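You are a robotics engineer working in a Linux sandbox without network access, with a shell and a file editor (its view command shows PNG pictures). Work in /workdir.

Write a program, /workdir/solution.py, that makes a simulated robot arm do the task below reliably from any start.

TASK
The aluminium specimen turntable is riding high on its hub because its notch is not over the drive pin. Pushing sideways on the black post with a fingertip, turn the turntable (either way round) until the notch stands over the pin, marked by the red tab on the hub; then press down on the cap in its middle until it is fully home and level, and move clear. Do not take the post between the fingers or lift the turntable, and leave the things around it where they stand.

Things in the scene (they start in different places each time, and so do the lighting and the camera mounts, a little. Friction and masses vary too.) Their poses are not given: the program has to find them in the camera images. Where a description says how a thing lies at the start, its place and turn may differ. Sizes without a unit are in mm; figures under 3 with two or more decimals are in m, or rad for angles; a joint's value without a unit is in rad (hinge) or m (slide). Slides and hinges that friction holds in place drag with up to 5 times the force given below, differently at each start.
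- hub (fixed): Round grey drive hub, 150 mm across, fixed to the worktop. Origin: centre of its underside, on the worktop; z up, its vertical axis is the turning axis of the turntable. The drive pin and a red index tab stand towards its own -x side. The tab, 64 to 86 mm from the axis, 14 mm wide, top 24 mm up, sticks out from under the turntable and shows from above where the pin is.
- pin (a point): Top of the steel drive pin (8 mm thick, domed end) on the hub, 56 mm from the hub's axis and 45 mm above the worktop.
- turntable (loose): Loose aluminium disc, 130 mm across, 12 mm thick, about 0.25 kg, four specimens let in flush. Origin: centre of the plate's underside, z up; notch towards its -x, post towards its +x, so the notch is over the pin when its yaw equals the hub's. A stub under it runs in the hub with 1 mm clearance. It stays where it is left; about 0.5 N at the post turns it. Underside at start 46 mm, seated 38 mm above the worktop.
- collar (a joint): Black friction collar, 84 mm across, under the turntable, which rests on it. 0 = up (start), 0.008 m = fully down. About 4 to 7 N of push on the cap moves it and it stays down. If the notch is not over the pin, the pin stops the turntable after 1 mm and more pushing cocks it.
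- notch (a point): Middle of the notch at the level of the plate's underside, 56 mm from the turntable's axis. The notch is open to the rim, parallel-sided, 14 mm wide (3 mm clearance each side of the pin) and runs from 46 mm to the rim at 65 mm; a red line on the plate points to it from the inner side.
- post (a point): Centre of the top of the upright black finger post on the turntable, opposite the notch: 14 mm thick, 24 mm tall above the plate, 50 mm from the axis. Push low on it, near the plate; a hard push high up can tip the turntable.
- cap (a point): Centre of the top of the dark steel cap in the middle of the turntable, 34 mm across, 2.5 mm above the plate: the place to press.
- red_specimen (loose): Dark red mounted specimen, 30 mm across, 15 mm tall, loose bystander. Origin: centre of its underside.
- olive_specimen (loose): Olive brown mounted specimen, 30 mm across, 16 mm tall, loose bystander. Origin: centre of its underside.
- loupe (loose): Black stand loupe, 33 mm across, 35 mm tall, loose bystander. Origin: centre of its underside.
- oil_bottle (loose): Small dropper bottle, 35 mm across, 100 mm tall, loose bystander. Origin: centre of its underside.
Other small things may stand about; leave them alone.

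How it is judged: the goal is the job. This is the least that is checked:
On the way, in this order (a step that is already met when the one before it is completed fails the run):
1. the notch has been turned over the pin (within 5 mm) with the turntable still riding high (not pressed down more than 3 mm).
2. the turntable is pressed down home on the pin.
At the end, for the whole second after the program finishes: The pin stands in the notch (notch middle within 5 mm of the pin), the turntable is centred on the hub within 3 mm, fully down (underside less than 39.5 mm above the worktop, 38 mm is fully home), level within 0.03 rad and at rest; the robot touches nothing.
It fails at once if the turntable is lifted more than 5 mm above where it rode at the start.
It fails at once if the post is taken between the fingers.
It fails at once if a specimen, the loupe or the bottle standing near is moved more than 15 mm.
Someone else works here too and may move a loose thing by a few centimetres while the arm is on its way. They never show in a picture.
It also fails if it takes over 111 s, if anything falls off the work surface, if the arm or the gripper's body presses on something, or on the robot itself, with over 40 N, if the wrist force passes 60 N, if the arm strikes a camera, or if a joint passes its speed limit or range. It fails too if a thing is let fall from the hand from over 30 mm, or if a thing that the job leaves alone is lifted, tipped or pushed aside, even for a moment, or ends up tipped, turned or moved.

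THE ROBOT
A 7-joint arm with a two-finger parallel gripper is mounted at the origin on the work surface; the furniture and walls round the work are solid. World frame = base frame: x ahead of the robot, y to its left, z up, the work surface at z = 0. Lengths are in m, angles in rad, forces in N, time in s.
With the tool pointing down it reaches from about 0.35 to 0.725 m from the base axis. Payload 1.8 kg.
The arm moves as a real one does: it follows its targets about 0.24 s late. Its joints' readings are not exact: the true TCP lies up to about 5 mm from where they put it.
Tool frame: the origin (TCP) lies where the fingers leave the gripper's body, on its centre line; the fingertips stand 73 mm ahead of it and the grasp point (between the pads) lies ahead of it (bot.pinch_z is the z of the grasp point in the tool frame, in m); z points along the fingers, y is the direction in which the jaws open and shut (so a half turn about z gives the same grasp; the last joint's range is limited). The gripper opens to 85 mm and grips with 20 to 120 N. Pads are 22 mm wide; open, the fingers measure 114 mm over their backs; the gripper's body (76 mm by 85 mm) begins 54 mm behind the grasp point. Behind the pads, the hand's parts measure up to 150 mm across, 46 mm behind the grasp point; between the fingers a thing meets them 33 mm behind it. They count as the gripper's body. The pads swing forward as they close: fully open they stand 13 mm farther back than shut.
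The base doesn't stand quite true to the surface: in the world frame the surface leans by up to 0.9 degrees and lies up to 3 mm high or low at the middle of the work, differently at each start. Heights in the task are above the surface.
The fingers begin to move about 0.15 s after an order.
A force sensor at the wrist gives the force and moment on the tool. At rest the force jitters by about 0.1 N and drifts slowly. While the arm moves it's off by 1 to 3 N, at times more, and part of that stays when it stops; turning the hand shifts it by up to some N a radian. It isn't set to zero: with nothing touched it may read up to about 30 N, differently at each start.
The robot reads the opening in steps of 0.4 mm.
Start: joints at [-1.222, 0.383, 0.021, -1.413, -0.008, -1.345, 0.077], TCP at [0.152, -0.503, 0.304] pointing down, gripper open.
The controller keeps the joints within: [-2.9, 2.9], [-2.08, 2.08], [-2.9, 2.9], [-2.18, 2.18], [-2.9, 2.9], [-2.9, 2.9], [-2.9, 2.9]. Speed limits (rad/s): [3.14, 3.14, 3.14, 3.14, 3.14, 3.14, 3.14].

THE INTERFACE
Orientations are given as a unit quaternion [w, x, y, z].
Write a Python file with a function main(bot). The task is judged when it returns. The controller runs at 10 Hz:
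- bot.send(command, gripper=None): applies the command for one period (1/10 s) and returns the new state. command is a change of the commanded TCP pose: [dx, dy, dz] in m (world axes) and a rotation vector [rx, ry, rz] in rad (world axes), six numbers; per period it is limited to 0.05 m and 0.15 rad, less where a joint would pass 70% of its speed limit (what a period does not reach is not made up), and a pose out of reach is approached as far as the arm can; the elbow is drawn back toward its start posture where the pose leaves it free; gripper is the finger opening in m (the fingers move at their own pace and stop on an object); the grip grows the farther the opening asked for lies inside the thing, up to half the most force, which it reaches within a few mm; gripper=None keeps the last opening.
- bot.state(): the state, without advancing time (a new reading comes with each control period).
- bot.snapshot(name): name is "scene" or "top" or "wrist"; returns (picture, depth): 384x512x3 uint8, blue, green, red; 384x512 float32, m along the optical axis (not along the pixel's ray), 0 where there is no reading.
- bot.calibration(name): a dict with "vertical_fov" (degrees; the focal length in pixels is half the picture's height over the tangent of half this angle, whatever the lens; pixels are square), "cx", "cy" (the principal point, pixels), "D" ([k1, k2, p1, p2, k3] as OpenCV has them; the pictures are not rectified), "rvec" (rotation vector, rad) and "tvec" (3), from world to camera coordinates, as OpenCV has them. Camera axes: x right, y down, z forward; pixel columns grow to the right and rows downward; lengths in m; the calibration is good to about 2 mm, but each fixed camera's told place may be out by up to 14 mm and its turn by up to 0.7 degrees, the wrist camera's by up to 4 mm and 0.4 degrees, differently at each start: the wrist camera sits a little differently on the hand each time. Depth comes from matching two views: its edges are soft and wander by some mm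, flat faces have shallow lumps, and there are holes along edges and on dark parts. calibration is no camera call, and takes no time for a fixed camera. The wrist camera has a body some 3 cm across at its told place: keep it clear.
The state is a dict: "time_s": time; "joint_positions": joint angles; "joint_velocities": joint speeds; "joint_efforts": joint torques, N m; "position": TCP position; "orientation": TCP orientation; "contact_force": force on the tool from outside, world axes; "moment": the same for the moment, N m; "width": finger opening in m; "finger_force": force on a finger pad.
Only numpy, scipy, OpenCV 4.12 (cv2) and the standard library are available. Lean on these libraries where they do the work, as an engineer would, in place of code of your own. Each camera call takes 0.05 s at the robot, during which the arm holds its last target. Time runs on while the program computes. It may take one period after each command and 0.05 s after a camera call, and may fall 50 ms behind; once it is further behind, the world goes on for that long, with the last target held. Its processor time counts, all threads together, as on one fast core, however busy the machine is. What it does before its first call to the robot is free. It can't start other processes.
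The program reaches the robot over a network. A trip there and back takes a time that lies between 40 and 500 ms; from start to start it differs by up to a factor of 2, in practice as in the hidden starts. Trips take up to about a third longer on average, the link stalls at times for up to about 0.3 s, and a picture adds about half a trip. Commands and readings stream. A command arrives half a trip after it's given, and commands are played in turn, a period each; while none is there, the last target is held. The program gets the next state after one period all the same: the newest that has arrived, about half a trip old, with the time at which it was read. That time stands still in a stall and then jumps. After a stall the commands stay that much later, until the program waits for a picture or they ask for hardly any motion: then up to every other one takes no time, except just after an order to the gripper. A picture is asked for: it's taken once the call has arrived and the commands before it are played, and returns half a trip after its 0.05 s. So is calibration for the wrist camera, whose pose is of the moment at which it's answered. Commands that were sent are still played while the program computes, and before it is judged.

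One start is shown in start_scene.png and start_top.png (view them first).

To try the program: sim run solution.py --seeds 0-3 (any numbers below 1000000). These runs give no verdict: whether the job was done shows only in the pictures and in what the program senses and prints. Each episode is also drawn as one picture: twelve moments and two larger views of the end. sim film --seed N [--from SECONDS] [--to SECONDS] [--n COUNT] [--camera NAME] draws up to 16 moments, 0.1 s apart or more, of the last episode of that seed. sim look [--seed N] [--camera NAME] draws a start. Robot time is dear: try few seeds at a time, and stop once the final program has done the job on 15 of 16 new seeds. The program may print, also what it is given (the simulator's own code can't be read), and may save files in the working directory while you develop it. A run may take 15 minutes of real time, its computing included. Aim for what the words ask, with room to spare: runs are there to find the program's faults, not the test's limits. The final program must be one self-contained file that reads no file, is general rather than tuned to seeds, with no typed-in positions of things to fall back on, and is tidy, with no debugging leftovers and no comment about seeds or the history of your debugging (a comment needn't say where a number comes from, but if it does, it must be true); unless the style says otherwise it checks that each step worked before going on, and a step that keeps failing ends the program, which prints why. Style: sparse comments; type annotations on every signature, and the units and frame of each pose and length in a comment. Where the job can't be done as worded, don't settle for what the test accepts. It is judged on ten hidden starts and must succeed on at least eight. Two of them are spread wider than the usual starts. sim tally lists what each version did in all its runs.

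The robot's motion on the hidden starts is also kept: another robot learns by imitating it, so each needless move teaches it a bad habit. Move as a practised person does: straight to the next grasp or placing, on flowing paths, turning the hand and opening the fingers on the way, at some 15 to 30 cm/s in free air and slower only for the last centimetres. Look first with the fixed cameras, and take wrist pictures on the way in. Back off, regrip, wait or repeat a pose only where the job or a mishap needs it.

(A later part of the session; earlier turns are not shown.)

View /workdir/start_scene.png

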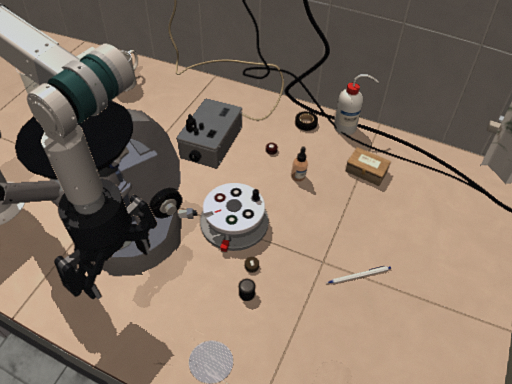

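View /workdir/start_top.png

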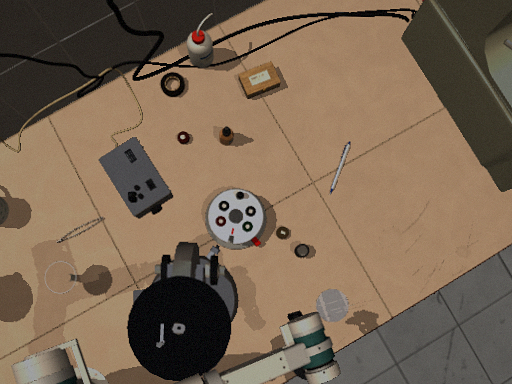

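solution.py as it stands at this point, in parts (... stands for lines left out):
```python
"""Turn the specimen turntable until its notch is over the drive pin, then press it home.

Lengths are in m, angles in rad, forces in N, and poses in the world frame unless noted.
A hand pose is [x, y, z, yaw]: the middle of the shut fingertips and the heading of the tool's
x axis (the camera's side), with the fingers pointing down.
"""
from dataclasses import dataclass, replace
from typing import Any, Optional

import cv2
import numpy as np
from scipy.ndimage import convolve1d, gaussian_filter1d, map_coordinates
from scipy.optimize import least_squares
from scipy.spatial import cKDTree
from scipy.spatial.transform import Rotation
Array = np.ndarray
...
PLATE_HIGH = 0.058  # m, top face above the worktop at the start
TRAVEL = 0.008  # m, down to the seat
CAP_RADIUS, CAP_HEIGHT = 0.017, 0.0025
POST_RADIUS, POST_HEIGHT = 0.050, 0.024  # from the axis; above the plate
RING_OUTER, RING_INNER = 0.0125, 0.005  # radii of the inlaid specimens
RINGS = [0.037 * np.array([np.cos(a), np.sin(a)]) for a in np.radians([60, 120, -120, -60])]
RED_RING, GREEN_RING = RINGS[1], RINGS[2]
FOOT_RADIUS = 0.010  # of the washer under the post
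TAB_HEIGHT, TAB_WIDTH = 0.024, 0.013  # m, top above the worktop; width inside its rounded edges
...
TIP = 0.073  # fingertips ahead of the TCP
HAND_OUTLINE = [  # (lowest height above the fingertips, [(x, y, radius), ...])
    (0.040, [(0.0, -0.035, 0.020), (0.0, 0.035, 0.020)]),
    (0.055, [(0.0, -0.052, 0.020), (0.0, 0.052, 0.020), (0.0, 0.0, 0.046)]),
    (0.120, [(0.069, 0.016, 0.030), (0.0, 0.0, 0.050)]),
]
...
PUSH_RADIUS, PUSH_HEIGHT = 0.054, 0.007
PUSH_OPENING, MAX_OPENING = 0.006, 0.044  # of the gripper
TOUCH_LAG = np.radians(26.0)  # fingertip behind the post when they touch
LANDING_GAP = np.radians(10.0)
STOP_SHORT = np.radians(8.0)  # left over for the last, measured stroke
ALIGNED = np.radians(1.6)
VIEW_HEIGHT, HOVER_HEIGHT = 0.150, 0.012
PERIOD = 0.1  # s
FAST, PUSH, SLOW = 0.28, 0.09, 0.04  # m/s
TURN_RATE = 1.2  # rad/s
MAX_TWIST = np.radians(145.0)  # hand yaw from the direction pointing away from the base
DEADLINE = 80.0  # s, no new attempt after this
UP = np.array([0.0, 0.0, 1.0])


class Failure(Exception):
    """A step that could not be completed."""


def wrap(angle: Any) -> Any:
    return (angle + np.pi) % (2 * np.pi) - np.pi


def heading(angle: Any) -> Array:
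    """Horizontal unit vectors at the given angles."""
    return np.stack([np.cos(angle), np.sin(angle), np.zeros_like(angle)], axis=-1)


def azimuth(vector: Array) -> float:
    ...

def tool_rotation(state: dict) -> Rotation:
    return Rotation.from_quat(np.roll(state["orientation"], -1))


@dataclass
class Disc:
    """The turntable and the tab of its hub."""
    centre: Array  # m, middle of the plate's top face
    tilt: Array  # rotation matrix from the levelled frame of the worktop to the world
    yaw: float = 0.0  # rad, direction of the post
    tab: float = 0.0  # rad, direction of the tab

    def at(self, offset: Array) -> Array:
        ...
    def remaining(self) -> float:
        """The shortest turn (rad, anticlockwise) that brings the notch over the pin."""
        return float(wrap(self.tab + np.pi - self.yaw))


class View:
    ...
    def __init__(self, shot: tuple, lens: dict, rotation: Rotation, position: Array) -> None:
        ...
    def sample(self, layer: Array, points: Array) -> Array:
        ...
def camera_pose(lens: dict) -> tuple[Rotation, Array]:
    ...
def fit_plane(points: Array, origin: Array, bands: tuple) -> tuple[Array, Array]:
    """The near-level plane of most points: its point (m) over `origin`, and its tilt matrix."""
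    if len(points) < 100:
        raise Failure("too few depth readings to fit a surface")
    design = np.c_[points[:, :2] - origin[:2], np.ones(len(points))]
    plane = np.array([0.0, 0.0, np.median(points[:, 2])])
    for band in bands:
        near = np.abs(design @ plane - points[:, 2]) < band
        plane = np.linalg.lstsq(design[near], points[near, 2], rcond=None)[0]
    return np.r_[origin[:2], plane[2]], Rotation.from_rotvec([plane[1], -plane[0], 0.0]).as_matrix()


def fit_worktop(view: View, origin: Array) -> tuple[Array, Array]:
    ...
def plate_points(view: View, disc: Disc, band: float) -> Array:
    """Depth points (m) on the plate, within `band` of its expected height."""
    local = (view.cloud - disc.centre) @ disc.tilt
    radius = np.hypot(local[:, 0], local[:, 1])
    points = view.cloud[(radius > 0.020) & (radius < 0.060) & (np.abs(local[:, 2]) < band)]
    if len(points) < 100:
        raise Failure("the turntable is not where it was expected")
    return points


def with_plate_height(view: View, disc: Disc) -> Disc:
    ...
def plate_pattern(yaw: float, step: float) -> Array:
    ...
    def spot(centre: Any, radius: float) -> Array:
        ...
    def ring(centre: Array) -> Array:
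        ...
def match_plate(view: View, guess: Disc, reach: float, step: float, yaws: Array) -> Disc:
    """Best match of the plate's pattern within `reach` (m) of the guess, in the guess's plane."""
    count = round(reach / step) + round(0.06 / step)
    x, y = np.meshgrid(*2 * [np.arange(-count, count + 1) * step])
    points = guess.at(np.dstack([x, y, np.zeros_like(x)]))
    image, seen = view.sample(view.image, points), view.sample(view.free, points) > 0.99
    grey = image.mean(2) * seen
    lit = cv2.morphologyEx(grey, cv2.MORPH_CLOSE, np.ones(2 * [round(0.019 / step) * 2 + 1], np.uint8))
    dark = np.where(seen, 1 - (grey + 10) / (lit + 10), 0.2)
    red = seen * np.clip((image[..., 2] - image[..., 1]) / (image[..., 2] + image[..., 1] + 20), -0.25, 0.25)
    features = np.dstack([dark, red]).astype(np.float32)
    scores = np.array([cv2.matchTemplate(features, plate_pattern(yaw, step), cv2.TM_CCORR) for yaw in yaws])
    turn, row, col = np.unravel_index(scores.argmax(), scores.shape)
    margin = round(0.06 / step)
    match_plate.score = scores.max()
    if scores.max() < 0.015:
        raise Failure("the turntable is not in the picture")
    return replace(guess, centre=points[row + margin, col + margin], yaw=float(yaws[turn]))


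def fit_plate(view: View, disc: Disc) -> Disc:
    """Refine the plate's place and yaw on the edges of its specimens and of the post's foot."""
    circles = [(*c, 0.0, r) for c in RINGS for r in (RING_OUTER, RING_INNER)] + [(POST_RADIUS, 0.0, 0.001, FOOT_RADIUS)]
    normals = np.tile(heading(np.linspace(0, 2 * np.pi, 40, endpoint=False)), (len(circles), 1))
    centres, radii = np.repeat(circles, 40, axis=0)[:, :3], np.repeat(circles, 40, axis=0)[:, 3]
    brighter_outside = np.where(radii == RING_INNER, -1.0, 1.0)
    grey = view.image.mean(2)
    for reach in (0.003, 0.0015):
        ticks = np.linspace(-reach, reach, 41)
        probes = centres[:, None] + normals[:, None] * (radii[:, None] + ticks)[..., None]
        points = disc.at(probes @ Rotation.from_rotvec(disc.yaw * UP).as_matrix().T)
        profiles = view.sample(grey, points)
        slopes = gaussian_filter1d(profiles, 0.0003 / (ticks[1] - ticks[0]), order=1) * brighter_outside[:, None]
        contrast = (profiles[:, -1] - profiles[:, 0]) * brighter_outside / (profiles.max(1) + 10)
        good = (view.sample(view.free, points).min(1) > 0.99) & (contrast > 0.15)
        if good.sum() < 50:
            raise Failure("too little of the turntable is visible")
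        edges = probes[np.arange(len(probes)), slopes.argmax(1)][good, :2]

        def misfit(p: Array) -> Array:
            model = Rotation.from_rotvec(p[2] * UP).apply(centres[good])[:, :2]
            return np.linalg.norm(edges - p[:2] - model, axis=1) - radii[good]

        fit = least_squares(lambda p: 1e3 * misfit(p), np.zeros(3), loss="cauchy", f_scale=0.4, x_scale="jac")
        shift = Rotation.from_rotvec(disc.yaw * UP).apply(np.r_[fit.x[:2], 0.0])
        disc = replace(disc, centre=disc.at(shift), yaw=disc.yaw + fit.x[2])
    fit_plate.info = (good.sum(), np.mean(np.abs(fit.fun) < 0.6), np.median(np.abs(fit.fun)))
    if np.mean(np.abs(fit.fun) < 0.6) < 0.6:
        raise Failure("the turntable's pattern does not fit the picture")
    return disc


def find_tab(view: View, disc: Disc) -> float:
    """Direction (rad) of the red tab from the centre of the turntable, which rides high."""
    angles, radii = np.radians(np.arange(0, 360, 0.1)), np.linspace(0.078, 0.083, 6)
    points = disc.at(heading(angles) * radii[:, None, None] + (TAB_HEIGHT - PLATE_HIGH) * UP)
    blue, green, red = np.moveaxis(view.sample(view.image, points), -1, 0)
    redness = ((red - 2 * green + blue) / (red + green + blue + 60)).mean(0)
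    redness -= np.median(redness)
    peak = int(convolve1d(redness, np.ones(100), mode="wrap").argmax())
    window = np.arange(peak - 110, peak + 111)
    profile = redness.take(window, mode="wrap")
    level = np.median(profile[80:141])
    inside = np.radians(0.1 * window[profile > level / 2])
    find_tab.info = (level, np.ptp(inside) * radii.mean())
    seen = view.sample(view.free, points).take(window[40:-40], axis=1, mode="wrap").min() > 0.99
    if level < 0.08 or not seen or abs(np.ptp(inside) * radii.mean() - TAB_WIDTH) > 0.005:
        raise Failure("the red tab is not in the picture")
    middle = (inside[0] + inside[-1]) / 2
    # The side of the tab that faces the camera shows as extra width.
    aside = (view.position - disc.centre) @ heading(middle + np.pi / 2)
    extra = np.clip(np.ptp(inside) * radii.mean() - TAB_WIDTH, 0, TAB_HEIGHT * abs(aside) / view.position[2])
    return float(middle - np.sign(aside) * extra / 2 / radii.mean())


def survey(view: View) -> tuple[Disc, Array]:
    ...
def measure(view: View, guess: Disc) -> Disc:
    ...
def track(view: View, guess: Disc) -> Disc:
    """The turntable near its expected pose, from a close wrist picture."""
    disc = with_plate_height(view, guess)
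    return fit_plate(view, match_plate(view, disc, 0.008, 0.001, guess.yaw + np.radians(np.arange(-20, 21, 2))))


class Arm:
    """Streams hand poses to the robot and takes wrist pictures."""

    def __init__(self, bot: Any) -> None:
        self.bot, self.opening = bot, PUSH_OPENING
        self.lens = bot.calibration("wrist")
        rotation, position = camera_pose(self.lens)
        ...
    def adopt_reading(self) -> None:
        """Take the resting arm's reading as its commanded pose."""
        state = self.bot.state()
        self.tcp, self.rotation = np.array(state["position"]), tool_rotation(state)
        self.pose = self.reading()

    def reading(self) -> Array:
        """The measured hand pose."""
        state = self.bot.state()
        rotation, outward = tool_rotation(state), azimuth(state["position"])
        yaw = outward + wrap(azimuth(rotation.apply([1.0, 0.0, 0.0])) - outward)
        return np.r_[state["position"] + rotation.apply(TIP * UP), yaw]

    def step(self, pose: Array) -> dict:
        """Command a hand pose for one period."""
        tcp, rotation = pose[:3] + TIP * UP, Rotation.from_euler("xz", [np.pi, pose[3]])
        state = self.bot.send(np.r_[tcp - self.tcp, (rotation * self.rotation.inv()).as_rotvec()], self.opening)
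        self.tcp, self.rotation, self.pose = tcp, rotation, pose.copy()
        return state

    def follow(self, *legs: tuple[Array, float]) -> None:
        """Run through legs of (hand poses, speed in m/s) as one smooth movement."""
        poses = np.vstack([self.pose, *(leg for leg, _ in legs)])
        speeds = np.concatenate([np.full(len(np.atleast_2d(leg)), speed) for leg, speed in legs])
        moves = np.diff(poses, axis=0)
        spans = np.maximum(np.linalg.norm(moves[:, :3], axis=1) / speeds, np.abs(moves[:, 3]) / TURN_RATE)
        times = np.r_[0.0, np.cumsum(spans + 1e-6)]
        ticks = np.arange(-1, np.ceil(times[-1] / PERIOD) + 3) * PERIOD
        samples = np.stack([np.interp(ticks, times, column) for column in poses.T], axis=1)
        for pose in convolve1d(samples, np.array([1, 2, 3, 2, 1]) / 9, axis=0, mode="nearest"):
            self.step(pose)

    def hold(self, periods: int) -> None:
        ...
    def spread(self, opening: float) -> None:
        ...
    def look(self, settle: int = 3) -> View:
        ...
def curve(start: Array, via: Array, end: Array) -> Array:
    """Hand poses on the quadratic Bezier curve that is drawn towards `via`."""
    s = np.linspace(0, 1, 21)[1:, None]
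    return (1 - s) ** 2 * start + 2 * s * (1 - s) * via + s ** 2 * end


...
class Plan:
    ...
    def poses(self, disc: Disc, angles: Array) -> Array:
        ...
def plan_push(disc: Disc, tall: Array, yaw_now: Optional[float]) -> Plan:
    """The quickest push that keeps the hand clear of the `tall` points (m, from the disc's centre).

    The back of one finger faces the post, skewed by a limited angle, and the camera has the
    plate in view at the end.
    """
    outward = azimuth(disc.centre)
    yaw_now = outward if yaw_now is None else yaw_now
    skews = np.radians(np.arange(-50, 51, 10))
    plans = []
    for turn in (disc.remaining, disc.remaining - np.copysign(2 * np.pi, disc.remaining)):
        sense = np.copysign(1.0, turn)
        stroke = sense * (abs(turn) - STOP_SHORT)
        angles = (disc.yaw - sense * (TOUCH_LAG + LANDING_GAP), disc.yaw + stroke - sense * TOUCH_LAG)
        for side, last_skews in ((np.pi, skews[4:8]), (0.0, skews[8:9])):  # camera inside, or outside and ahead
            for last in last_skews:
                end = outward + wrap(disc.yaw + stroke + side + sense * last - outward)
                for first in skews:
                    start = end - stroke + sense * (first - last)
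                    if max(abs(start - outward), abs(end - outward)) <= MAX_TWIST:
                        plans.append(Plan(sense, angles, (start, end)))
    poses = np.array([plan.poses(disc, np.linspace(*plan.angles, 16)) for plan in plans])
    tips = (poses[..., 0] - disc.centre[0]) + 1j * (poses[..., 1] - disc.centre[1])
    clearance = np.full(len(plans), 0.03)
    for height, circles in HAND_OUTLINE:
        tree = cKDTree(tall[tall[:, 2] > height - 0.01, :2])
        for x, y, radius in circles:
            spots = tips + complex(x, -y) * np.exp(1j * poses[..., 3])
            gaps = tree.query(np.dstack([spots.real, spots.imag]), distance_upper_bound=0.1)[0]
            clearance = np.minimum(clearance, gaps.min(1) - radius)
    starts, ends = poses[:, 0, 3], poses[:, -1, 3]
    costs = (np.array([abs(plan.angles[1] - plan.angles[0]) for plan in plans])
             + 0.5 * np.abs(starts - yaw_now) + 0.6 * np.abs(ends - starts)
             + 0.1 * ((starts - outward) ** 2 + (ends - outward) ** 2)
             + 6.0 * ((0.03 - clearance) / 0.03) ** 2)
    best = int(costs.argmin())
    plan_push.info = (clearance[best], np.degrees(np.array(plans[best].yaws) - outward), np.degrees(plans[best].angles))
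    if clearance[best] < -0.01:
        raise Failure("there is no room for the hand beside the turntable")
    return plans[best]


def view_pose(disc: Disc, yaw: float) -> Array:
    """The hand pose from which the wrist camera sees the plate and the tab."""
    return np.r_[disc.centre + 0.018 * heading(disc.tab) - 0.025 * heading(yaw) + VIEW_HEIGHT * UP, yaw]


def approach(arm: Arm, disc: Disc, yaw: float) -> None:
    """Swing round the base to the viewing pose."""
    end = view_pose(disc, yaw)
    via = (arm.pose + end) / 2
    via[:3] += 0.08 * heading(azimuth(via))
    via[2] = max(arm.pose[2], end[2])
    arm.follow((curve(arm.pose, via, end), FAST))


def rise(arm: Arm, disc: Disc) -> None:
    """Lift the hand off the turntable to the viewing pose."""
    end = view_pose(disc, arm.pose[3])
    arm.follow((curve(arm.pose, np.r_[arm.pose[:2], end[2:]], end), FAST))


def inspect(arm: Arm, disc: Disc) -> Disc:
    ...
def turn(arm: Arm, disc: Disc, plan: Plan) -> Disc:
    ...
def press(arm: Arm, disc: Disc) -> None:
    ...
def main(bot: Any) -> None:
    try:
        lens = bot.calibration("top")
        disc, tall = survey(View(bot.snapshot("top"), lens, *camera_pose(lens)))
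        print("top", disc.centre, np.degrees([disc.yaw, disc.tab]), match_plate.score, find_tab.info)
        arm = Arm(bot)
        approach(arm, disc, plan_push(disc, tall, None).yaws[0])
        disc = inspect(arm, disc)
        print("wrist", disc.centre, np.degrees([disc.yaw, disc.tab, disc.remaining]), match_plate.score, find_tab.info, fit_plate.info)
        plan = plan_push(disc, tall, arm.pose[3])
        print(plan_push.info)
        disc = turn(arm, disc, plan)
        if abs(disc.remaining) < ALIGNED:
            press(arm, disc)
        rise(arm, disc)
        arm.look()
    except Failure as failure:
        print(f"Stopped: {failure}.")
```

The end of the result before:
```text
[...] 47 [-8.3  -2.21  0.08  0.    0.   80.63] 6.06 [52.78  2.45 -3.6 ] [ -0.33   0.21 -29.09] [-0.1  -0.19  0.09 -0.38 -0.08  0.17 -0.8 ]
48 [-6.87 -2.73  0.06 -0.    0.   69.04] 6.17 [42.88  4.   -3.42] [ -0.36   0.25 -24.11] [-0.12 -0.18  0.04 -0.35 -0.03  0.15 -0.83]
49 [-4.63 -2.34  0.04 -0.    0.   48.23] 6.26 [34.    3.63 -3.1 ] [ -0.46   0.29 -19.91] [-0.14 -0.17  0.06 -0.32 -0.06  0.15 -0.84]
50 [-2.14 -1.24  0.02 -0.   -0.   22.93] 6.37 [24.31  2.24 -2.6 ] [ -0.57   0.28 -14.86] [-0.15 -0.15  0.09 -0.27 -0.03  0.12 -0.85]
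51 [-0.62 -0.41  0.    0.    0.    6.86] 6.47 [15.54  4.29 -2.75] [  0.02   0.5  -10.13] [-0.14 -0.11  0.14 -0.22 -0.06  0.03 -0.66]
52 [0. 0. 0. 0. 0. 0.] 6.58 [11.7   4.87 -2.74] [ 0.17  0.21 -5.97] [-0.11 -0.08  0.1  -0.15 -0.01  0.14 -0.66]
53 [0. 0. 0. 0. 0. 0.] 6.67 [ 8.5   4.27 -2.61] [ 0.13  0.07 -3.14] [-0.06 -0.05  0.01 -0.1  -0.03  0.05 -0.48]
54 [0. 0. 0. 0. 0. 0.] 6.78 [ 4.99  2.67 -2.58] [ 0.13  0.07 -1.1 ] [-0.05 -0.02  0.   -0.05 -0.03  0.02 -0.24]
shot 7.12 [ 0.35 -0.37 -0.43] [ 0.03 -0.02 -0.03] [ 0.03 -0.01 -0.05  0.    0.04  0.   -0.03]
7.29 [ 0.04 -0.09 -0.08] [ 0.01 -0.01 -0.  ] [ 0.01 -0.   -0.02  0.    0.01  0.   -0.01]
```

```bash
cd /workdir; cp solution.py v0.py; cat > solution.py <<'E'
"""Turn the specimen turntable until its notch is over the drive pin, then press it home.

The arm pushes the post most of the way with the back of one finger. Its joints stick too much
for the last few degrees, so these are made by spreading the fingers with the arm at rest.

Lengths are in m, angles in rad, forces in N, and poses in the world frame unless noted.
A hand pose is [x, y, z, yaw]: the point between the fingertips and the heading of the tool's
x axis (the camera's side), with the fingers pointing down.
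"""
from dataclasses import dataclass, replace
from typing import Any

import cv2
import numpy as np
from scipy.ndimage import convolve1d, gaussian_filter1d
from scipy.optimize import least_squares
from scipy.spatial import cKDTree
from scipy.spatial.transform import Rotation

Array = np.ndarray

# Turntable frame (m): origin in the middle of the plate's top face, x towards the post, z up.
CAP_RADIUS, CAP_HEIGHT = 0.017, 0.0025
POST_RADIUS, POST_HEIGHT = 0.050, 0.024  # from the axis; above the plate
FOOT_RADIUS = 0.010  # of the washer under the post
RING_OUTER, RING_INNER = 0.0125, 0.005  # radii of the inlaid specimens
RINGS = [0.037 * np.array([np.cos(a), np.sin(a)]) for a in np.radians([60, 120, -120, -60])]
RED_RING, GREEN_RING = RINGS[1], RINGS[2]
PATTERN_RADIUS = 0.060

PLATE_HIGH, TRAVEL = 0.058, 0.008  # m, top face above the worktop at the start; way down to the seat
TAB_HEIGHT, TAB_WIDTH = 0.024, 0.013  # m, top above the worktop; width inside its rounded edges

# Tool frame (m).
TIP = 0.073  # fingertips ahead of the TCP
HAND_OUTLINE = [  # (height above the fingertips from which it applies, circles as (x, y, radius))
    (0.045, [(0.0, -0.035, 0.020), (0.0, 0.035, 0.020)]),
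    (0.060, [(0.0, -0.055, 0.020), (0.0, 0.055, 0.020), (0.0, 0.0, 0.046)]),
    (0.115, [(0.069, 0.016, 0.028), (0.0, 0.0, 0.050)]),
]

# Places of the fingertips in the turntable frame (m; rad about its axis).
PUSH_RADIUS, PUSH_HEIGHT = 0.054, 0.007
VIEW_HEIGHT, HOP_HEIGHT = 0.150, 0.013
TOUCH_LAG = np.radians(25.0)  # behind the post when a finger touches it
LANDING_GAP = np.radians(10.0)
STOP_SHORT = np.radians(8.0)  # left for the fingers to push
STUB_PLAY = np.radians(0.5)  # the notch trails by this, as the push shifts the plate in its hub
AIM, ALIGNED = np.radians(1.1), np.radians(2.1)  # the notch clears the pin within 3 degrees
PUSH_OPENING, MAX_OPENING = 0.006, 0.050  # m, of the gripper

PERIOD = 0.1  # s
FAST, PUSH, SLOW, PRESS = 0.28, 0.09, 0.04, 0.012  # m/s
TURN_RATE = 1.2  # rad/s
MAX_TWIST = np.radians(140.0)  # hand yaw from the direction that points away from the base
STIFFNESS = 3700.0  # N/m, of the arm pressing down
MAX_PRESS, MAX_LEAD = 46.0, 0.013  # N; m by which the target may lie below the measured hand
ATTEMPTS, DEADLINE = 4, 80.0  # no attempt begins after the deadline (s)
UP = np.array([0.0, 0.0, 1.0])


class Failure(Exception):
    """A step that could not be completed."""


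def wrap(angle: float) -> float:
    return (angle + np.pi) % (2 * np.pi) - np.pi


def heading(angle: float | Array) -> Array:
    """Horizontal unit vectors at the given angles."""
    return np.stack([np.cos(angle), np.sin(angle), np.zeros_like(angle)], axis=-1)


def azimuth(vector: Array) -> float:
    return float(np.arctan2(vector[1], vector[0]))


def tool_rotation(state: dict) -> Rotation:
    return Rotation.from_quat(np.roll(state["orientation"], -1))


def camera_pose(lens: dict) -> tuple[Rotation, Array]:
    """The rotation from camera to world, and the camera's position (m, world)."""
    rotation = Rotation.from_rotvec(np.ravel(lens["rvec"])).inv()
    return rotation, -rotation.apply(np.ravel(lens["tvec"]))


@dataclass(frozen=True)
class Disc:
    """The turntable and the tab of its hub."""
    centre: Array  # m, world: middle of the plate's top face
    tilt: Array  # rotation matrix from axes level with the worktop to the world's
    height: float = PLATE_HIGH  # m, top face above the worktop
    yaw: float = 0.0  # rad, direction of the post
    tab: float = 0.0  # rad, direction of the tab

    def at(self, offset: Array) -> Array:
        """World points (m) from offsets to the centre in the worktop's level axes."""
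        return self.centre + offset @ self.tilt.T

    @property
    def remaining(self) -> float:
        """The shortest turn (rad, anticlockwise) that brings the notch over the pin."""
        return float(wrap(self.tab + np.pi - self.yaw))


class View:
    """One picture with its depth, from a camera with the given rotation and position (m, world)."""

    def __init__(self, shot: tuple[Array, Array], lens: dict, rotation: Rotation, position: Array) -> None:
        self.image, depth = shot[0].astype(np.float32), shot[1]
        self.rotation, self.position = rotation.as_matrix(), position
        focal = len(depth) / 2 / np.tan(np.radians(lens["vertical_fov"]) / 2)
        self.matrix = np.array([[focal, 0, lens["cx"]], [0, focal, lens["cy"]], [0, 0, 1]])
        self.distortion = np.asarray(lens["D"], float)
        v, u = 3 * np.array(np.nonzero(depth[::3, ::3] > 0))
        rays = cv2.undistortPoints(np.c_[u, v].astype(float)[:, None], self.matrix, self.distortion)[:, 0]
        self.cloud = (np.c_[rays, np.ones(len(u))] * depth[v, u, None]) @ self.rotation.T + position  # m, world
        # Anything this near (m) is the hand, which hides the picture from there down.
        hand = cv2.morphologyEx(np.uint8((depth > 0) & (depth < 0.125)), cv2.MORPH_OPEN, np.ones((3, 3), np.uint8))
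        hand[:len(hand) * 3 // 5] = 0
        self.free = np.float32(1 - cv2.dilate(np.maximum.accumulate(hand), np.ones((9, 9), np.uint8)))

    def sample(self, layer: Array, points: Array) -> Array:
        """Values of an image layer at a 2-D array of points (m, world); 0 outside the picture."""
        local = (points - self.position) @ self.rotation
        xy = local[..., :2] / local[..., 2:]
        r2 = np.minimum((xy ** 2).sum(-1, keepdims=True), 1.0)
        k1, k2, _, _, k3 = self.distortion
        pixels = xy * (1 + r2 * (k1 + r2 * (k2 + r2 * k3))) * self.matrix[0, 0] + self.matrix[:2, 2]
        return cv2.remap(layer, pixels.astype(np.float32), None, cv2.INTER_LINEAR)

    def sees(self, points: Array) -> Array:
        return self.sample(self.free, points) > 0.99


def fit_plane(points: Array, origin: Array, bands: tuple[float, ...]) -> tuple[Array, Array]:
    """The near-level plane of most points: its point (m, world) over `origin`, and its tilt matrix."""
    if len(points) < 100:
        raise Failure("too few depth readings to fit a surface")
    design = np.c_[points[:, :2] - origin[:2], np.ones(len(points))]
    plane = np.array([0.0, 0.0, np.median(points[:, 2])])
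    for band in bands:
        near = np.abs(design @ plane - points[:, 2]) < band
        plane = np.linalg.lstsq(design[near], points[near, 2], rcond=None)[0]
    return np.r_[origin[:2], plane[2]], Rotation.from_rotvec([plane[1], -plane[0], 0.0]).as_matrix()


def over_worktop(view: View, place: Array) -> Disc:
    """A turntable riding high on the worktop at `place` (m, world; its z is ignored)."""
    around = (np.abs(view.cloud[:, 2]) < 0.04) & (np.linalg.norm(view.cloud[:, :2] - place[:2], axis=1) > 0.09)
    floor, tilt = fit_plane(view.cloud[around], place, (0.015, 0.008, 0.004))
    return Disc(floor + PLATE_HIGH * UP, tilt)


def plate_points(view: View, disc: Disc) -> Array:
    """Depth points (m, world) on the plate."""
    local = (view.cloud - disc.centre) @ disc.tilt
    radius = np.hypot(local[:, 0], local[:, 1])
    points = view.cloud[(radius > CAP_RADIUS + 0.003) & (radius < PATTERN_RADIUS) & (np.abs(local[:, 2]) < 0.016)]
    if len(points) < 100:
        raise Failure("the turntable is not where it was expected")
    return points


def fit_height(view: View, disc: Disc) -> Disc:
    rise = np.median((plate_points(view, disc) - disc.centre) @ disc.tilt[:, 2])
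    return replace(disc, centre=disc.at(rise * UP), height=disc.height + rise)


def plate_pattern(yaw: float, step: float) -> Array:
    """Zero-mean template of the plate's darkness and redness, `step` m to the pixel."""
    count = round(PATTERN_RADIUS / step)
    ticks = np.arange(-count, count + 1) * step
    xy = (ticks[None, :] + 1j * ticks[:, None]) * np.exp(-1j * yaw)  # m, turntable frame

    def spot(x: float, y: float, radius: float) -> Array:
        return np.clip((radius - np.abs(xy - complex(x, y))) / step + 0.5, 0, 1)

    def ring(centre: Array) -> Array:
        return spot(*centre, RING_OUTER) - spot(*centre, RING_INNER)

    dark = sum(map(ring, RINGS)) + 0.7 * (spot(0, 0, CAP_RADIUS) + spot(POST_RADIUS, 0, 0.008))
    red_line = (np.abs(xy.real + 0.034) < 0.007) & (np.abs(xy.imag) < 0.002)
    pattern = np.dstack([dark, 2 * (ring(RED_RING) - ring(GREEN_RING) + red_line)])
    inside = np.abs(xy) < PATTERN_RADIUS
    return np.float32((pattern - pattern[inside].mean(0)) * inside[..., None] / inside.sum())


def match_plate(view: View, guess: Disc, reach: float, step: float, yaws: Array) -> Disc:
    """The best match of the plate's pattern within `reach` (m) of the guess, in the guess's plane."""
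    margin = round(PATTERN_RADIUS / step)
    count = round(reach / step) + margin
    x, y = np.meshgrid(*2 * [np.arange(-count, count + 1) * step])
    points = guess.at(np.dstack([x, y, np.zeros_like(x)]))
    image, seen = view.sample(view.image, points), view.sees(points)
    grey = image.mean(2) * seen
    lit = cv2.morphologyEx(grey, cv2.MORPH_CLOSE, np.ones(2 * [round(0.019 / step) * 2 + 1], np.uint8))
    dark = np.where(seen, 1 - (grey + 10) / (lit + 10), 0.2)
    red = seen * np.clip((image[..., 2] - image[..., 1]) / (image[..., 2] + image[..., 1] + 20), -0.25, 0.25)
    features = np.float32(np.dstack([dark, red]))
    scores = np.array([cv2.matchTemplate(features, plate_pattern(yaw, step), cv2.TM_CCORR) for yaw in yaws])
    if scores.max() < 0.015:
        raise Failure("the turntable is not in the picture")
    best, row, col = np.unravel_index(scores.argmax(), scores.shape)
    return replace(guess, centre=points[row + margin, col + margin], yaw=float(yaws[best]))


def fit_plate(view: View, disc: Disc) -> Disc:
    """Refine the plate's place and yaw on the edges of its specimens and of the post's foot."""
    circles = [(*centre, 0.0, radius) for centre in RINGS for radius in (RING_OUTER, RING_INNER)]
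    circles.append((POST_RADIUS, 0.0, 0.001, FOOT_RADIUS))  # x, y, z, radius: m, turntable frame
    normals = np.tile(heading(np.linspace(0, 2 * np.pi, 40, endpoint=False)), (len(circles), 1))
    spokes = np.repeat(circles, 40, axis=0)
    centres, radii = spokes[:, :3], spokes[:, 3]
    brighter_outside = np.where(radii == RING_INNER, -1.0, 1.0)

    def misfit(change: Array, edges: Array, used: Array) -> Array:
        """Distances (mm) of the edges from their circles after a change [x, y, yaw] of the plate."""
        moved = Rotation.from_rotvec(change[2] * UP).apply(centres[used])[:, :2] + change[:2]
        return 1e3 * (np.linalg.norm(edges - moved, axis=1) - radii[used])

    for reach in (0.003, 0.0015):
        ticks = np.linspace(-reach, reach, 41)
        probes = centres[:, None] + normals[:, None] * (radii[:, None] + ticks)[..., None]
        spin = Rotation.from_rotvec(disc.yaw * UP).as_matrix()
        points = disc.at(probes @ spin.T)
        profiles = view.sample(view.image.mean(2), points)
        slopes = gaussian_filter1d(profiles, 0.0003 / (ticks[1] - ticks[0]), order=1) * brighter_outside[:, None]
        contrast = (profiles[:, -1] - profiles[:, 0]) * brighter_outside / (profiles.max(1) + 10)
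        used = view.sees(points).all(1) & (contrast > 0.15)
        if used.sum() < 50:
            raise Failure("too little of the turntable is visible")
        edges = probes[np.arange(len(probes)), slopes.argmax(1)][used, :2]
        fit = least_squares(misfit, np.zeros(3), args=(edges, used), loss="cauchy", f_scale=0.4, x_scale="jac")
        disc = replace(disc, centre=disc.at(spin[:, :2] @ fit.x[:2]), yaw=disc.yaw + fit.x[2])
    if np.mean(np.abs(fit.fun) < 0.6) < 0.6:
        raise Failure("the turntable's pattern does not fit the picture")
    return disc


def find_tab(view: View, disc: Disc) -> Disc:
    """Find the direction of the red tab on a circle round the hub, in steps of 0.1 degree."""
    radii = np.linspace(0.078, 0.083, 6)  # m, the tab's outer end
    circle = heading(np.radians(np.arange(3600) / 10)) * radii[:, None, None]
    points = disc.at(circle + (TAB_HEIGHT - disc.height) * UP)
    blue, green, red = np.moveaxis(view.sample(view.image, points), -1, 0)
    redness = ((red - 2 * green + blue) / (red + green + blue + 60)).mean(0)
    redness -= np.median(redness)
    window = convolve1d(redness, np.ones(100), mode="wrap").argmax() + np.arange(-110, 111)
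    profile = redness.take(window, mode="wrap")
    level = np.median(profile[80:-80])
    if level < 0.08 or not view.sees(points).take(window[40:-40], axis=1, mode="wrap").all():
        raise Failure("the red tab is not in the picture")
    first, last = np.radians(window[profile > level / 2][[0, -1]] / 10)
    middle, extra = (first + last) / 2, (last - first) * radii.mean() - TAB_WIDTH
    if abs(extra) > 0.005:
        raise Failure("the red mark on the hub is not as wide as the tab")
    # The side of the tab that faces the camera shows as extra width.
    aside = (view.position - disc.centre) @ heading(middle + np.pi / 2)
    extra = np.clip(extra, 0, TAB_HEIGHT * abs(aside) / view.position[2])
    return replace(disc, tab=float(middle - np.sign(aside) * extra / 2 / radii.mean()))


def survey(view: View) -> tuple[Disc, Array]:
    """From the top camera: the turntable, and points of tall things near it (m, from its centre)."""
    axis = view.rotation[:, 2]
    disc = over_worktop(view, view.position - axis * view.position[2] / axis[2])
    disc = match_plate(view, disc, 0.33, 0.003, np.radians(np.arange(0, 360, 12)))
    disc = match_plate(view, disc, 0.006, 0.0015, disc.yaw + np.radians(np.arange(-12, 13, 3)))
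    disc = find_tab(view, disc)
    points = (view.cloud - disc.centre) @ disc.tilt
    tall = points[(np.hypot(points[:, 0], points[:, 1]) < 0.22) & (points[:, 2] > 0.035) & (points[:, 2] < 0.3)]
    return replace(disc, centre=np.r_[disc.centre[:2], PLATE_HIGH], tilt=np.eye(3)), tall


def measure(view: View, guess: Disc) -> tuple[Disc, float]:
    """From a wrist picture of the whole hub: the turntable, and its slant (rad) to the worktop."""
    disc = fit_height(view, over_worktop(view, guess.centre))
    disc = match_plate(view, disc, 0.05, 0.0015, np.radians(np.arange(0, 360, 5)))
    disc = find_tab(view, fit_plate(view, fit_height(view, disc)))
    _, tilt = fit_plane(plate_points(view, disc), disc.centre, (0.006, 0.003))
    return disc, float(np.linalg.norm(np.cross(tilt[:, 2], disc.tilt[:, 2])))


def track(view: View, guess: Disc) -> Disc:
    """From a close wrist picture: the turntable near its expected pose."""
    yaws = guess.yaw + np.radians(np.arange(-20, 21, 2))
    return fit_plate(view, match_plate(view, fit_height(view, guess), 0.009, 0.001, yaws))


class Arm:
    """Streams hand poses to the robot and takes wrist pictures."""

    def __init__(self, bot: Any) -> None:
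        self.bot, self.opening = bot, PUSH_OPENING
        self.lens = bot.calibration("wrist")
        rotation, position = camera_pose(self.lens)
        state = bot.state()
        to_tool = tool_rotation(state).inv()
        self.mount = to_tool * rotation, to_tool.apply(position - state["position"])  # camera in the tool frame; m
        self.adopt_reading()

    def reading(self) -> Array:
        """The measured hand pose."""
        state = self.bot.state()
        rotation, outward = tool_rotation(state), azimuth(state["position"])
        yaw = outward + wrap(azimuth(rotation.apply([1.0, 0.0, 0.0])) - outward)
        return np.r_[state["position"] + rotation.apply(TIP * UP), yaw]

    def adopt_reading(self) -> None:
        """Take the resting arm's reading as its commanded pose."""
        state = self.bot.state()
        self.tcp, self.rotation, self.pose = np.array(state["position"]), tool_rotation(state), self.reading()

    def step(self, pose: Array) -> dict:
        """Command a hand pose for one period."""
        tcp, rotation = pose[:3] + TIP * UP, Rotation.from_euler("xz", [np.pi, pose[3]])
        state = self.bot.send(np.r_[tcp - self.tcp, (rotation * self.rotation.inv()).as_rotvec()], self.opening)
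        self.tcp, self.rotation, self.pose = tcp, rotation, pose.copy()
        return state

    def hold(self, periods: int) -> None:
        for _ in range(periods):
            self.step(self.pose)

    def follow(self, *legs: tuple[Array, float]) -> None:
        """Run through legs of (hand poses, speed in m/s) as one smooth movement."""
        poses = np.vstack([self.pose, *(leg for leg, _ in legs)])
        speeds = np.concatenate([np.full(len(np.atleast_2d(leg)), speed) for leg, speed in legs])
        moves = np.diff(poses, axis=0)
        spans = np.maximum(np.linalg.norm(moves[:, :3], axis=1) / speeds, np.abs(moves[:, 3]) / TURN_RATE)
        times = np.r_[0.0, np.cumsum(spans + 1e-6)]
        ticks = np.arange(-1, np.ceil(times[-1] / PERIOD) + 3) * PERIOD
        samples = np.stack([np.interp(ticks, times, column) for column in poses.T], axis=1)
        for pose in convolve1d(samples, np.array([1, 2, 3, 2, 1]) / 9, axis=0, mode="nearest"):
            self.step(pose)

    def settle(self, tolerance: float) -> None:
        """Wait until the hand is all but still, within `tolerance` (m) of its target."""
        for _ in range(14):
            state = self.step(self.pose)
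            near = np.linalg.norm(self.reading()[:3] - self.pose[:3]) < tolerance
            if near and np.abs(state["joint_velocities"]).max() < 0.07:
                return

    def spread(self, opening: float) -> None:
        """Open the fingers gently to `opening` (m), with the arm at rest."""
        while opening - self.opening > 1e-5:
            left = opening - self.opening
            self.opening += min(left, np.clip(left * 0.6, 0.0015, 0.006))
            self.hold(1)
        self.hold(2)

    def look(self) -> View:
        shot = self.bot.snapshot("wrist")
        state = self.bot.state()
        tool = tool_rotation(state)
        return View(shot, self.lens, tool * self.mount[0], state["position"] + tool.apply(self.mount[1]))


def curve(start: Array, via: Array, end: Array) -> Array:
    """Hand poses on the quadratic Bezier curve that is drawn towards `via`."""
    s = np.linspace(0, 1, 21)[1:, None]
    return (1 - s) ** 2 * start + 2 * s * (1 - s) * via + s ** 2 * end


@dataclass(frozen=True)
class Plan:
    """The arm's push round the turntable's axis."""
    sense: float  # +1 anticlockwise, -1 clockwise
    angles: tuple[float, float]  # rad about the axis, where the fingertips land and where they stop
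    yaws: tuple[float, float]  # rad, of the hand at these two places

    def poses(self, disc: Disc, count: int) -> Array:
        tips = disc.at(PUSH_RADIUS * heading(np.linspace(*self.angles, count)) + PUSH_HEIGHT * UP)
        return np.c_[tips, np.linspace(*self.yaws, count)]


def clearances(paths: Array, disc: Disc, tall: Array) -> Array:
    """For each path of hand poses, the least gap (m) to the `tall` points (m, from the disc's centre)."""
    tips = (paths[..., 0] - disc.centre[0]) + 1j * (paths[..., 1] - disc.centre[1])
    least = np.full(len(paths), np.inf)
    for height, circles in HAND_OUTLINE:
        tree = cKDTree(tall[tall[:, 2] > height - 0.01, :2])
        for x, y, radius in circles:
            spots = tips + complex(x, -y) * np.exp(1j * paths[..., 3])
            gaps = tree.query(np.dstack([spots.real, spots.imag]), distance_upper_bound=0.1)[0]
            least = np.minimum(least, gaps.min(1) - radius)
    return least


def plan_push(disc: Disc, tall: Array, yaw_now: float) -> Plan:
    """The push with the least turning that keeps the hand clear of the `tall` points.

    The back of one finger faces the post. It may start askew, but ends nearly square to it and
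    with the plate in the camera's view: the camera inside the arc, or outside and ahead.
    """
    outward = azimuth(disc.centre)
    endings = np.radians([(180, -10), (180, 0), (180, 10), (180, 20), (0, 20)])  # camera's side, skew
    plans = []
    for turn in (disc.remaining, disc.remaining - np.copysign(2 * np.pi, disc.remaining)):
        sense = np.copysign(1.0, turn)
        stroke = turn - sense * STOP_SHORT
        angles = (disc.yaw - sense * (TOUCH_LAG + LANDING_GAP), disc.yaw + stroke - sense * TOUCH_LAG)
        for side, last_skew in endings:
            end = outward + wrap(disc.yaw + stroke + side + sense * last_skew - outward)
            for first_skew in np.radians(np.arange(-50, 51, 10)):
                start = end - stroke + sense * (first_skew - last_skew)
                if max(abs(start - outward), abs(end - outward)) <= MAX_TWIST:
                    plans.append(Plan(sense, angles, (start, end)))
    if not plans:
        raise Failure("the wrist cannot turn far enough for the push")
    paths = np.array([np.vstack([plan.poses(disc, 16), np.r_[disc.centre, plan.yaws[1]]]) for plan in plans])
    gaps = clearances(paths, disc, tall)
    starts, ends = paths[:, 0, 3], paths[:, -1, 3]
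    costs = (np.array([np.ptp(plan.angles) for plan in plans])
             + 0.5 * np.abs(starts - yaw_now) + 0.6 * np.abs(ends - starts)
             + 0.1 * ((starts - outward) ** 2 + (ends - outward) ** 2)
             + 6.0 * np.maximum(1 - gaps / 0.03, 0) ** 2)
    best = int(costs.argmin())
    if gaps[best] < -0.015:
        raise Failure("there is no room for the hand beside the turntable")
    return plans[best]


def view_pose(disc: Disc, yaw: float) -> Array:
    """The hand pose from which the wrist camera sees the plate and the tab."""
    return np.r_[disc.centre + 0.018 * heading(disc.tab) - 0.025 * heading(yaw) + VIEW_HEIGHT * UP, yaw]


def approach(arm: Arm, disc: Disc, yaw: float) -> None:
    """Swing round the base to the viewing pose."""
    end = view_pose(disc, yaw)
    via = (arm.pose + end) / 2
    via[:3] += 0.08 * heading(azimuth(via))
    via[2] = max(arm.pose[2], end[2])
    arm.follow((curve(arm.pose, via, end), FAST))


def rise(arm: Arm, disc: Disc) -> None:
    """Lift the hand off the turntable to the viewing pose."""
    end = view_pose(disc, arm.pose[3])
    arm.follow((curve(arm.pose, np.r_[arm.pose[:2], end[2:]], end), FAST))


def inspect(arm: Arm, guess: Disc) -> tuple[Disc, float]:
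    """Measure the turntable and its slant (rad) from the viewing pose, or failing that from higher up."""
    for tries_left in (2, 1, 0):
        arm.settle(0.012)
        view = arm.look()
        arm.adopt_reading()
        try:
            return measure(view, guess)
        except Failure:
            if not tries_left:
                raise
            arm.follow((arm.pose + [0.0, 0.0, 0.04, 0.0], FAST))


def push(arm: Arm, disc: Disc, plan: Plan) -> None:
    """Come down behind the post and push it round to just short of the goal."""
    arc = plan.poses(disc, 60)
    above = arc[0] + [0.0, 0.0, POST_HEIGHT + 0.01, 0.0]
    via = np.r_[above[:2], (above[2] + arm.pose[2]) / 2, above[3]]
    arm.opening = PUSH_OPENING
    arm.follow((curve(arm.pose, via, above), 0.75 * FAST), (arc[0] + [0.0, 0.0, 0.01, 0.0], PUSH),
               (arc[0], SLOW), (arc[1:], PUSH))
    arm.settle(0.003)


def nudge(arm: Arm, disc: Disc, plan: Plan) -> Disc:
    """Finish the turn by spreading the fingers, then shut them. Returns the turntable as last seen."""
    disc = replace(disc, yaw=plan.angles[1] + plan.sense * TOUCH_LAG, tab=disc.tab + plan.sense * STUB_PLAY)
    try:
        for tries_left in range(7, -1, -1):
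            disc = track(arm.look(), disc)
            left = plan.sense * disc.remaining
            opening = arm.opening + 2 * POST_RADIUS * left
            if left < AIM or opening > MAX_OPENING or not tries_left:
                return disc
            arm.spread(opening)
            disc = replace(disc, yaw=disc.yaw + plan.sense * left)
    finally:
        arm.opening = 0.0
        arm.hold(1)


def move_over_cap(arm: Arm, disc: Disc) -> None:
    """Bring the shut fingertips to just above the cap, bowing away from the post if it is near."""
    over = np.r_[disc.at(HOP_HEIGHT * UP), arm.pose[3]]
    via = np.r_[over[:2], (over[2] + arm.pose[2]) / 2, over[3]]
    if arm.pose[2] < disc.centre[2] + POST_HEIGHT:
        behind = wrap(azimuth(arm.pose[:3] - disc.centre) - disc.yaw)
        via[:3] = disc.at(0.8 * PUSH_RADIUS * heading(disc.yaw + behind + np.copysign(0.2, behind)) + HOP_HEIGHT * UP)
    arm.opening = 0.0
    arm.follow((curve(arm.pose, via, over), 1.3 * PUSH), (np.r_[disc.at((CAP_HEIGHT + 0.005) * UP), over[3]], SLOW))


def press(arm: Arm, disc: Disc) -> None:
    """Press the cap down until the force rises at the end of its travel, or reaches the limit."""
    cap = disc.centre[2] + CAP_HEIGHT  # m, world z, as are `seat` and `height`
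    seat = cap - (disc.height - PLATE_HIGH) - TRAVEL
    free = [arm.bot.state()["contact_force"][2]]
    touched, drag, force = False, 0.0, 0.0
    for _ in range(100):
        past_seat = touched and arm.pose[2] < seat - (drag + 6.0) / STIFFNESS
        speed = PRESS * (0.25 if past_seat else np.clip(1 - force / MAX_PRESS, 0.2, 1))
        target = max(arm.pose[2] - speed * PERIOD, arm.reading()[2] - MAX_LEAD)
        reading = arm.step(np.r_[arm.pose[:2], target, arm.pose[3]])["contact_force"][2]
        force, height = reading - np.median(free), arm.reading()[2]
        if not touched:
            touched = force > 3.0 and height < cap + 0.005
            if touched:
                seat += height - cap
            elif height > cap + 0.002:
                free.append(reading)
        if height > seat + 0.002:
            drag = force
        if force > MAX_PRESS or height < seat - 0.008 or (touched and height < seat + 0.001 and force > drag + 4.0):
            return


def seat_turntable(bot: Any) -> None:
    lens = bot.calibration("top")
    disc, tall = survey(View(bot.snapshot("top"), lens, *camera_pose(lens)))
    arm = Arm(bot)
    approach(arm, disc, plan_push(disc, tall, azimuth(disc.centre)).yaws[0])
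    disc, slant = inspect(arm, disc)
    seated = disc.height - TRAVEL + 0.001  # m, highest top face above the worktop that counts as home
    for _ in range(ATTEMPTS):
        try:
            if abs(disc.remaining) > ALIGNED:
                plan = plan_push(disc, tall, arm.pose[3])
                push(arm, disc, plan)
                disc = nudge(arm, disc, plan)
            if abs(disc.remaining) <= ALIGNED:
                move_over_cap(arm, disc)
                press(arm, disc)
        except Failure as failure:
            print(f"Looking again: {failure}.")
        rise(arm, disc)
        disc, slant = inspect(arm, disc)
        if disc.height < seated and slant < 0.02 and abs(disc.remaining) < np.radians(4.5):
            print(f"Seated, with the notch {np.degrees(abs(disc.remaining)):.1f} degrees off the pin.")
            return
        if bot.state()["time_s"] > DEADLINE:
            break
    raise Failure(f"the turntable is not home: notch {np.degrees(abs(disc.remaining)):.1f} degrees off the pin, "
                  f"top {1e3 * disc.height:.1f} mm above the worktop, slant {slant:.3f} rad")


def main(bot: Any) -> None:
    try:
        seat_turntable(bot)
    except Failure as failure:
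        print(f"Stopped: {failure}.")
E
cat >> tail.py <<'E'

def _spy(name,fmt):
    f=globals()[name]
    def g(*a):
        try: r=f(*a)
        except Failure as e: print(name,'FAIL',e); raise
        print(name,fmt(r,*a)); return r
    globals()[name]=g
_d=lambda d:'%s h %.1f yaw %.1f rem %.2f'%((d.centre*1e3).round(1),d.height*1e3,np.degrees(d.yaw),np.degrees(d.remaining))
_spy('survey',lambda r,*a:_d(r[0]))
_spy('measure',lambda r,*a:_d(r[0])+' slant %.4f'%r[1])
_spy('track',lambda r,*a:_d(r))
_spy('plan_push',lambda p,d,t,y:'sense %d arc %.0f yaws %s skew %.0f gap %.0f'%(p.sense,np.degrees(np.ptp(p.angles)),np.degrees(np.array(p.yaws)-azimuth(d.centre)).round(),p.sense*np.degrees(wrap(p.yaws[1]-p.angles[1]-p.sense*TOUCH_LAG)),1e3*clearances(np.vstack([p.poses(d,30),np.r_[d.centre,p.yaws[1]]])[None],d,t)[0]))
_press=press
def press(arm,disc):
    st=arm.step; out=[]; z=arm.bot.state()['contact_force'][2]; t=arm.bot.state()['time_s']
    def s(p):
        r=st(p); out.append('%.1f/%.0f'%((arm.reading()[2]-disc.centre[2]-CAP_HEIGHT)*1e3,r['contact_force'][2]-z)); return r
    arm.step=s; _press(arm,disc); del arm.step; print('press at %.1f:'%t,' '.join(out))
E
cat solution.py tail.py > dev.py; sim run dev.py --seeds 3-5
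```

```text
seed 3: ran (18.09 s, 0.93 s of it while the program computed)
  peaks (forces smoothed over 0.04 s; joint_speed as a share of its limit): {'wrist_N': 19.71, 'joint_speed': 0.31}
  printed:
    survey [ 454.5 -487.    58. ] h 58.0 yaw 177.0 rem -148.63
    plan_push sense -1 arc 151 yaws [ -6. -87.] skew 170 gap inf
    measure [ 458.8 -474.9   57.1] h 57.2 yaw 179.3 rem -149.27 slant 0.0015
    plan_push sense -1 arc 151 yaws [ -5. -86.] skew 170 gap inf
    track [ 456.4 -476.1   56.3] h 56.4 yaw 35.9 rem -6.35
    track [ 457.4 -476.2   56.5] h 56.6 yaw 31.0 rem -1.45
    track [ 457.4 -476.1   56.5] h 56.6 yaw 29.3 rem 0.21
    press at 11.6: 9.3/-0 7.7/-1 6.4/-1 5.7/-0 5.0/-0 4.4/-0 3.6/0 3.4/-0 2.0/-0 -0.0/-0 -1.5/-0 -2.7/2 -2.8/4 -2.9/8 -3.2/9 -4.3/9 -5.5/9 -6.5/9 -7.7/9 -8.8/9 -9.4/9 -10.1/9 -10.5/9 -10.8/9 -10.8/11 -10.8/12 -10.9/13 -10.9/14
    measure [ 458.2 -475.5   49.4] h 49.3 yaw 29.4 rem -0.29 slant 0.0031
    Seated, with the notch 0.3 degrees off the pin.
    
     logs/r_1799214673255.pkl
seed 4: ran (20.21 s, 1.05 s of it while the program computed)
  peaks (forces smoothed over 0.04 s; joint_speed as a share of its limit): {'wrist_N': 18.58, 'joint_speed': 0.38}
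  printed:
    survey [ 574.7 -285.4   58. ] h 58.0 yaw -6.0 rem -152.90
    plan_push sense 1 arc 209 yaws [-110.   30.] skew 170 gap inf
    measure [ 586.1 -284.1   55.6] h 57.4 yaw 357.3 rem -153.87 slant 0.0007
    plan_push sense 1 arc 208 yaws [-107.   31.] skew 170 gap inf
    track [ 588.9 -284.3   55.7] h 57.5 yaw 560.0 rem 3.91
    track [ 588.  -285.7   56.4] h 58.2 yaw 559.9 rem 4.02
    track [ 588.1 -285.5   56.4] h 58.2 yaw 562.6 rem 1.38
    track [ 588.  -285.5   56.3] h 58.1 yaw 564.4 rem -0.45
    press at 14.3: 7.8/1 7.0/1 5.9/1 5.4/0 4.6/0 3.6/0 2.5/0 2.1/5 2.1/7 1.9/10 1.1/10 0.2/10 -0.7/10 -1.6/11 -2.4/10 -3.2/10 -4.0/11 -4.7/11 -5.3/11 -5.6/12 -5.6/13 -5.6/14 -5.6/15
    measure [ 588.7 -285.9   48.7] h 49.3 yaw 204.8 rem -1.06 slant 0.0011
    Seated, with the notch 1.1 degrees off the pin.
    
     logs/r_1799214676872.pkl
seed 5: ran (17.47 s, 0.93 s of it while the program computed)
  peaks (forces smoothed over 0.04 s; joint_speed as a share of its limit): {'wrist_N': 14.33, 'joint_speed': 0.3}
  printed:
    survey [ 510.9 -400.4   58. ] h 58.0 yaw 24.0 rem -114.90
    plan_push sense -1 arc 117 yaws [ 12. -65.] skew 20 gap inf
    measure [ 520.1 -399.1   57. ] h 57.0 yaw 26.0 rem -116.49 slant 0.0014
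    plan_push sense -1 arc 118 yaws [ 14. -65.] skew 20 gap inf
    track [ 513.5 -400.9   55.7] h 55.7 yaw -81.9 rem -9.04
    track [ 512.3 -399.7   55.7] h 55.7 yaw -86.5 rem -4.46
    track [ 512.3 -400.4   55.8] h 55.8 yaw -91.1 rem 0.10
    press at 11.3: 8.3/0 7.0/1 6.0/1 5.1/1 4.4/0 3.6/1 3.1/1 2.4/0 1.9/1 0.9/1 -0.3/3 -0.6/8 -1.8/8 -2.9/8 -4.1/9 -5.3/8 -6.3/8 -6.9/8 -7.4/8 -7.8/8 -8.1/9 -8.1/9 -8.1/10 -8.2/11 -8.2/11 -8.2/12 -8.2/13
    measure [ 513.9 -400.7   49.4] h 49.0 yaw 269.1 rem 0.57 slant 0.0012
    Seated, with the notch 0.6 degrees off the pin.
    
     logs/r_1799214673698.pkl
seed 3 drawn, picture: /workdir/pics/film_10_3.png
seed 4 drawn, picture: /workdir/pics/film_10_4.png
seed 5 drawn, picture: /workdir/pics/film_10_5.png
3 run
```

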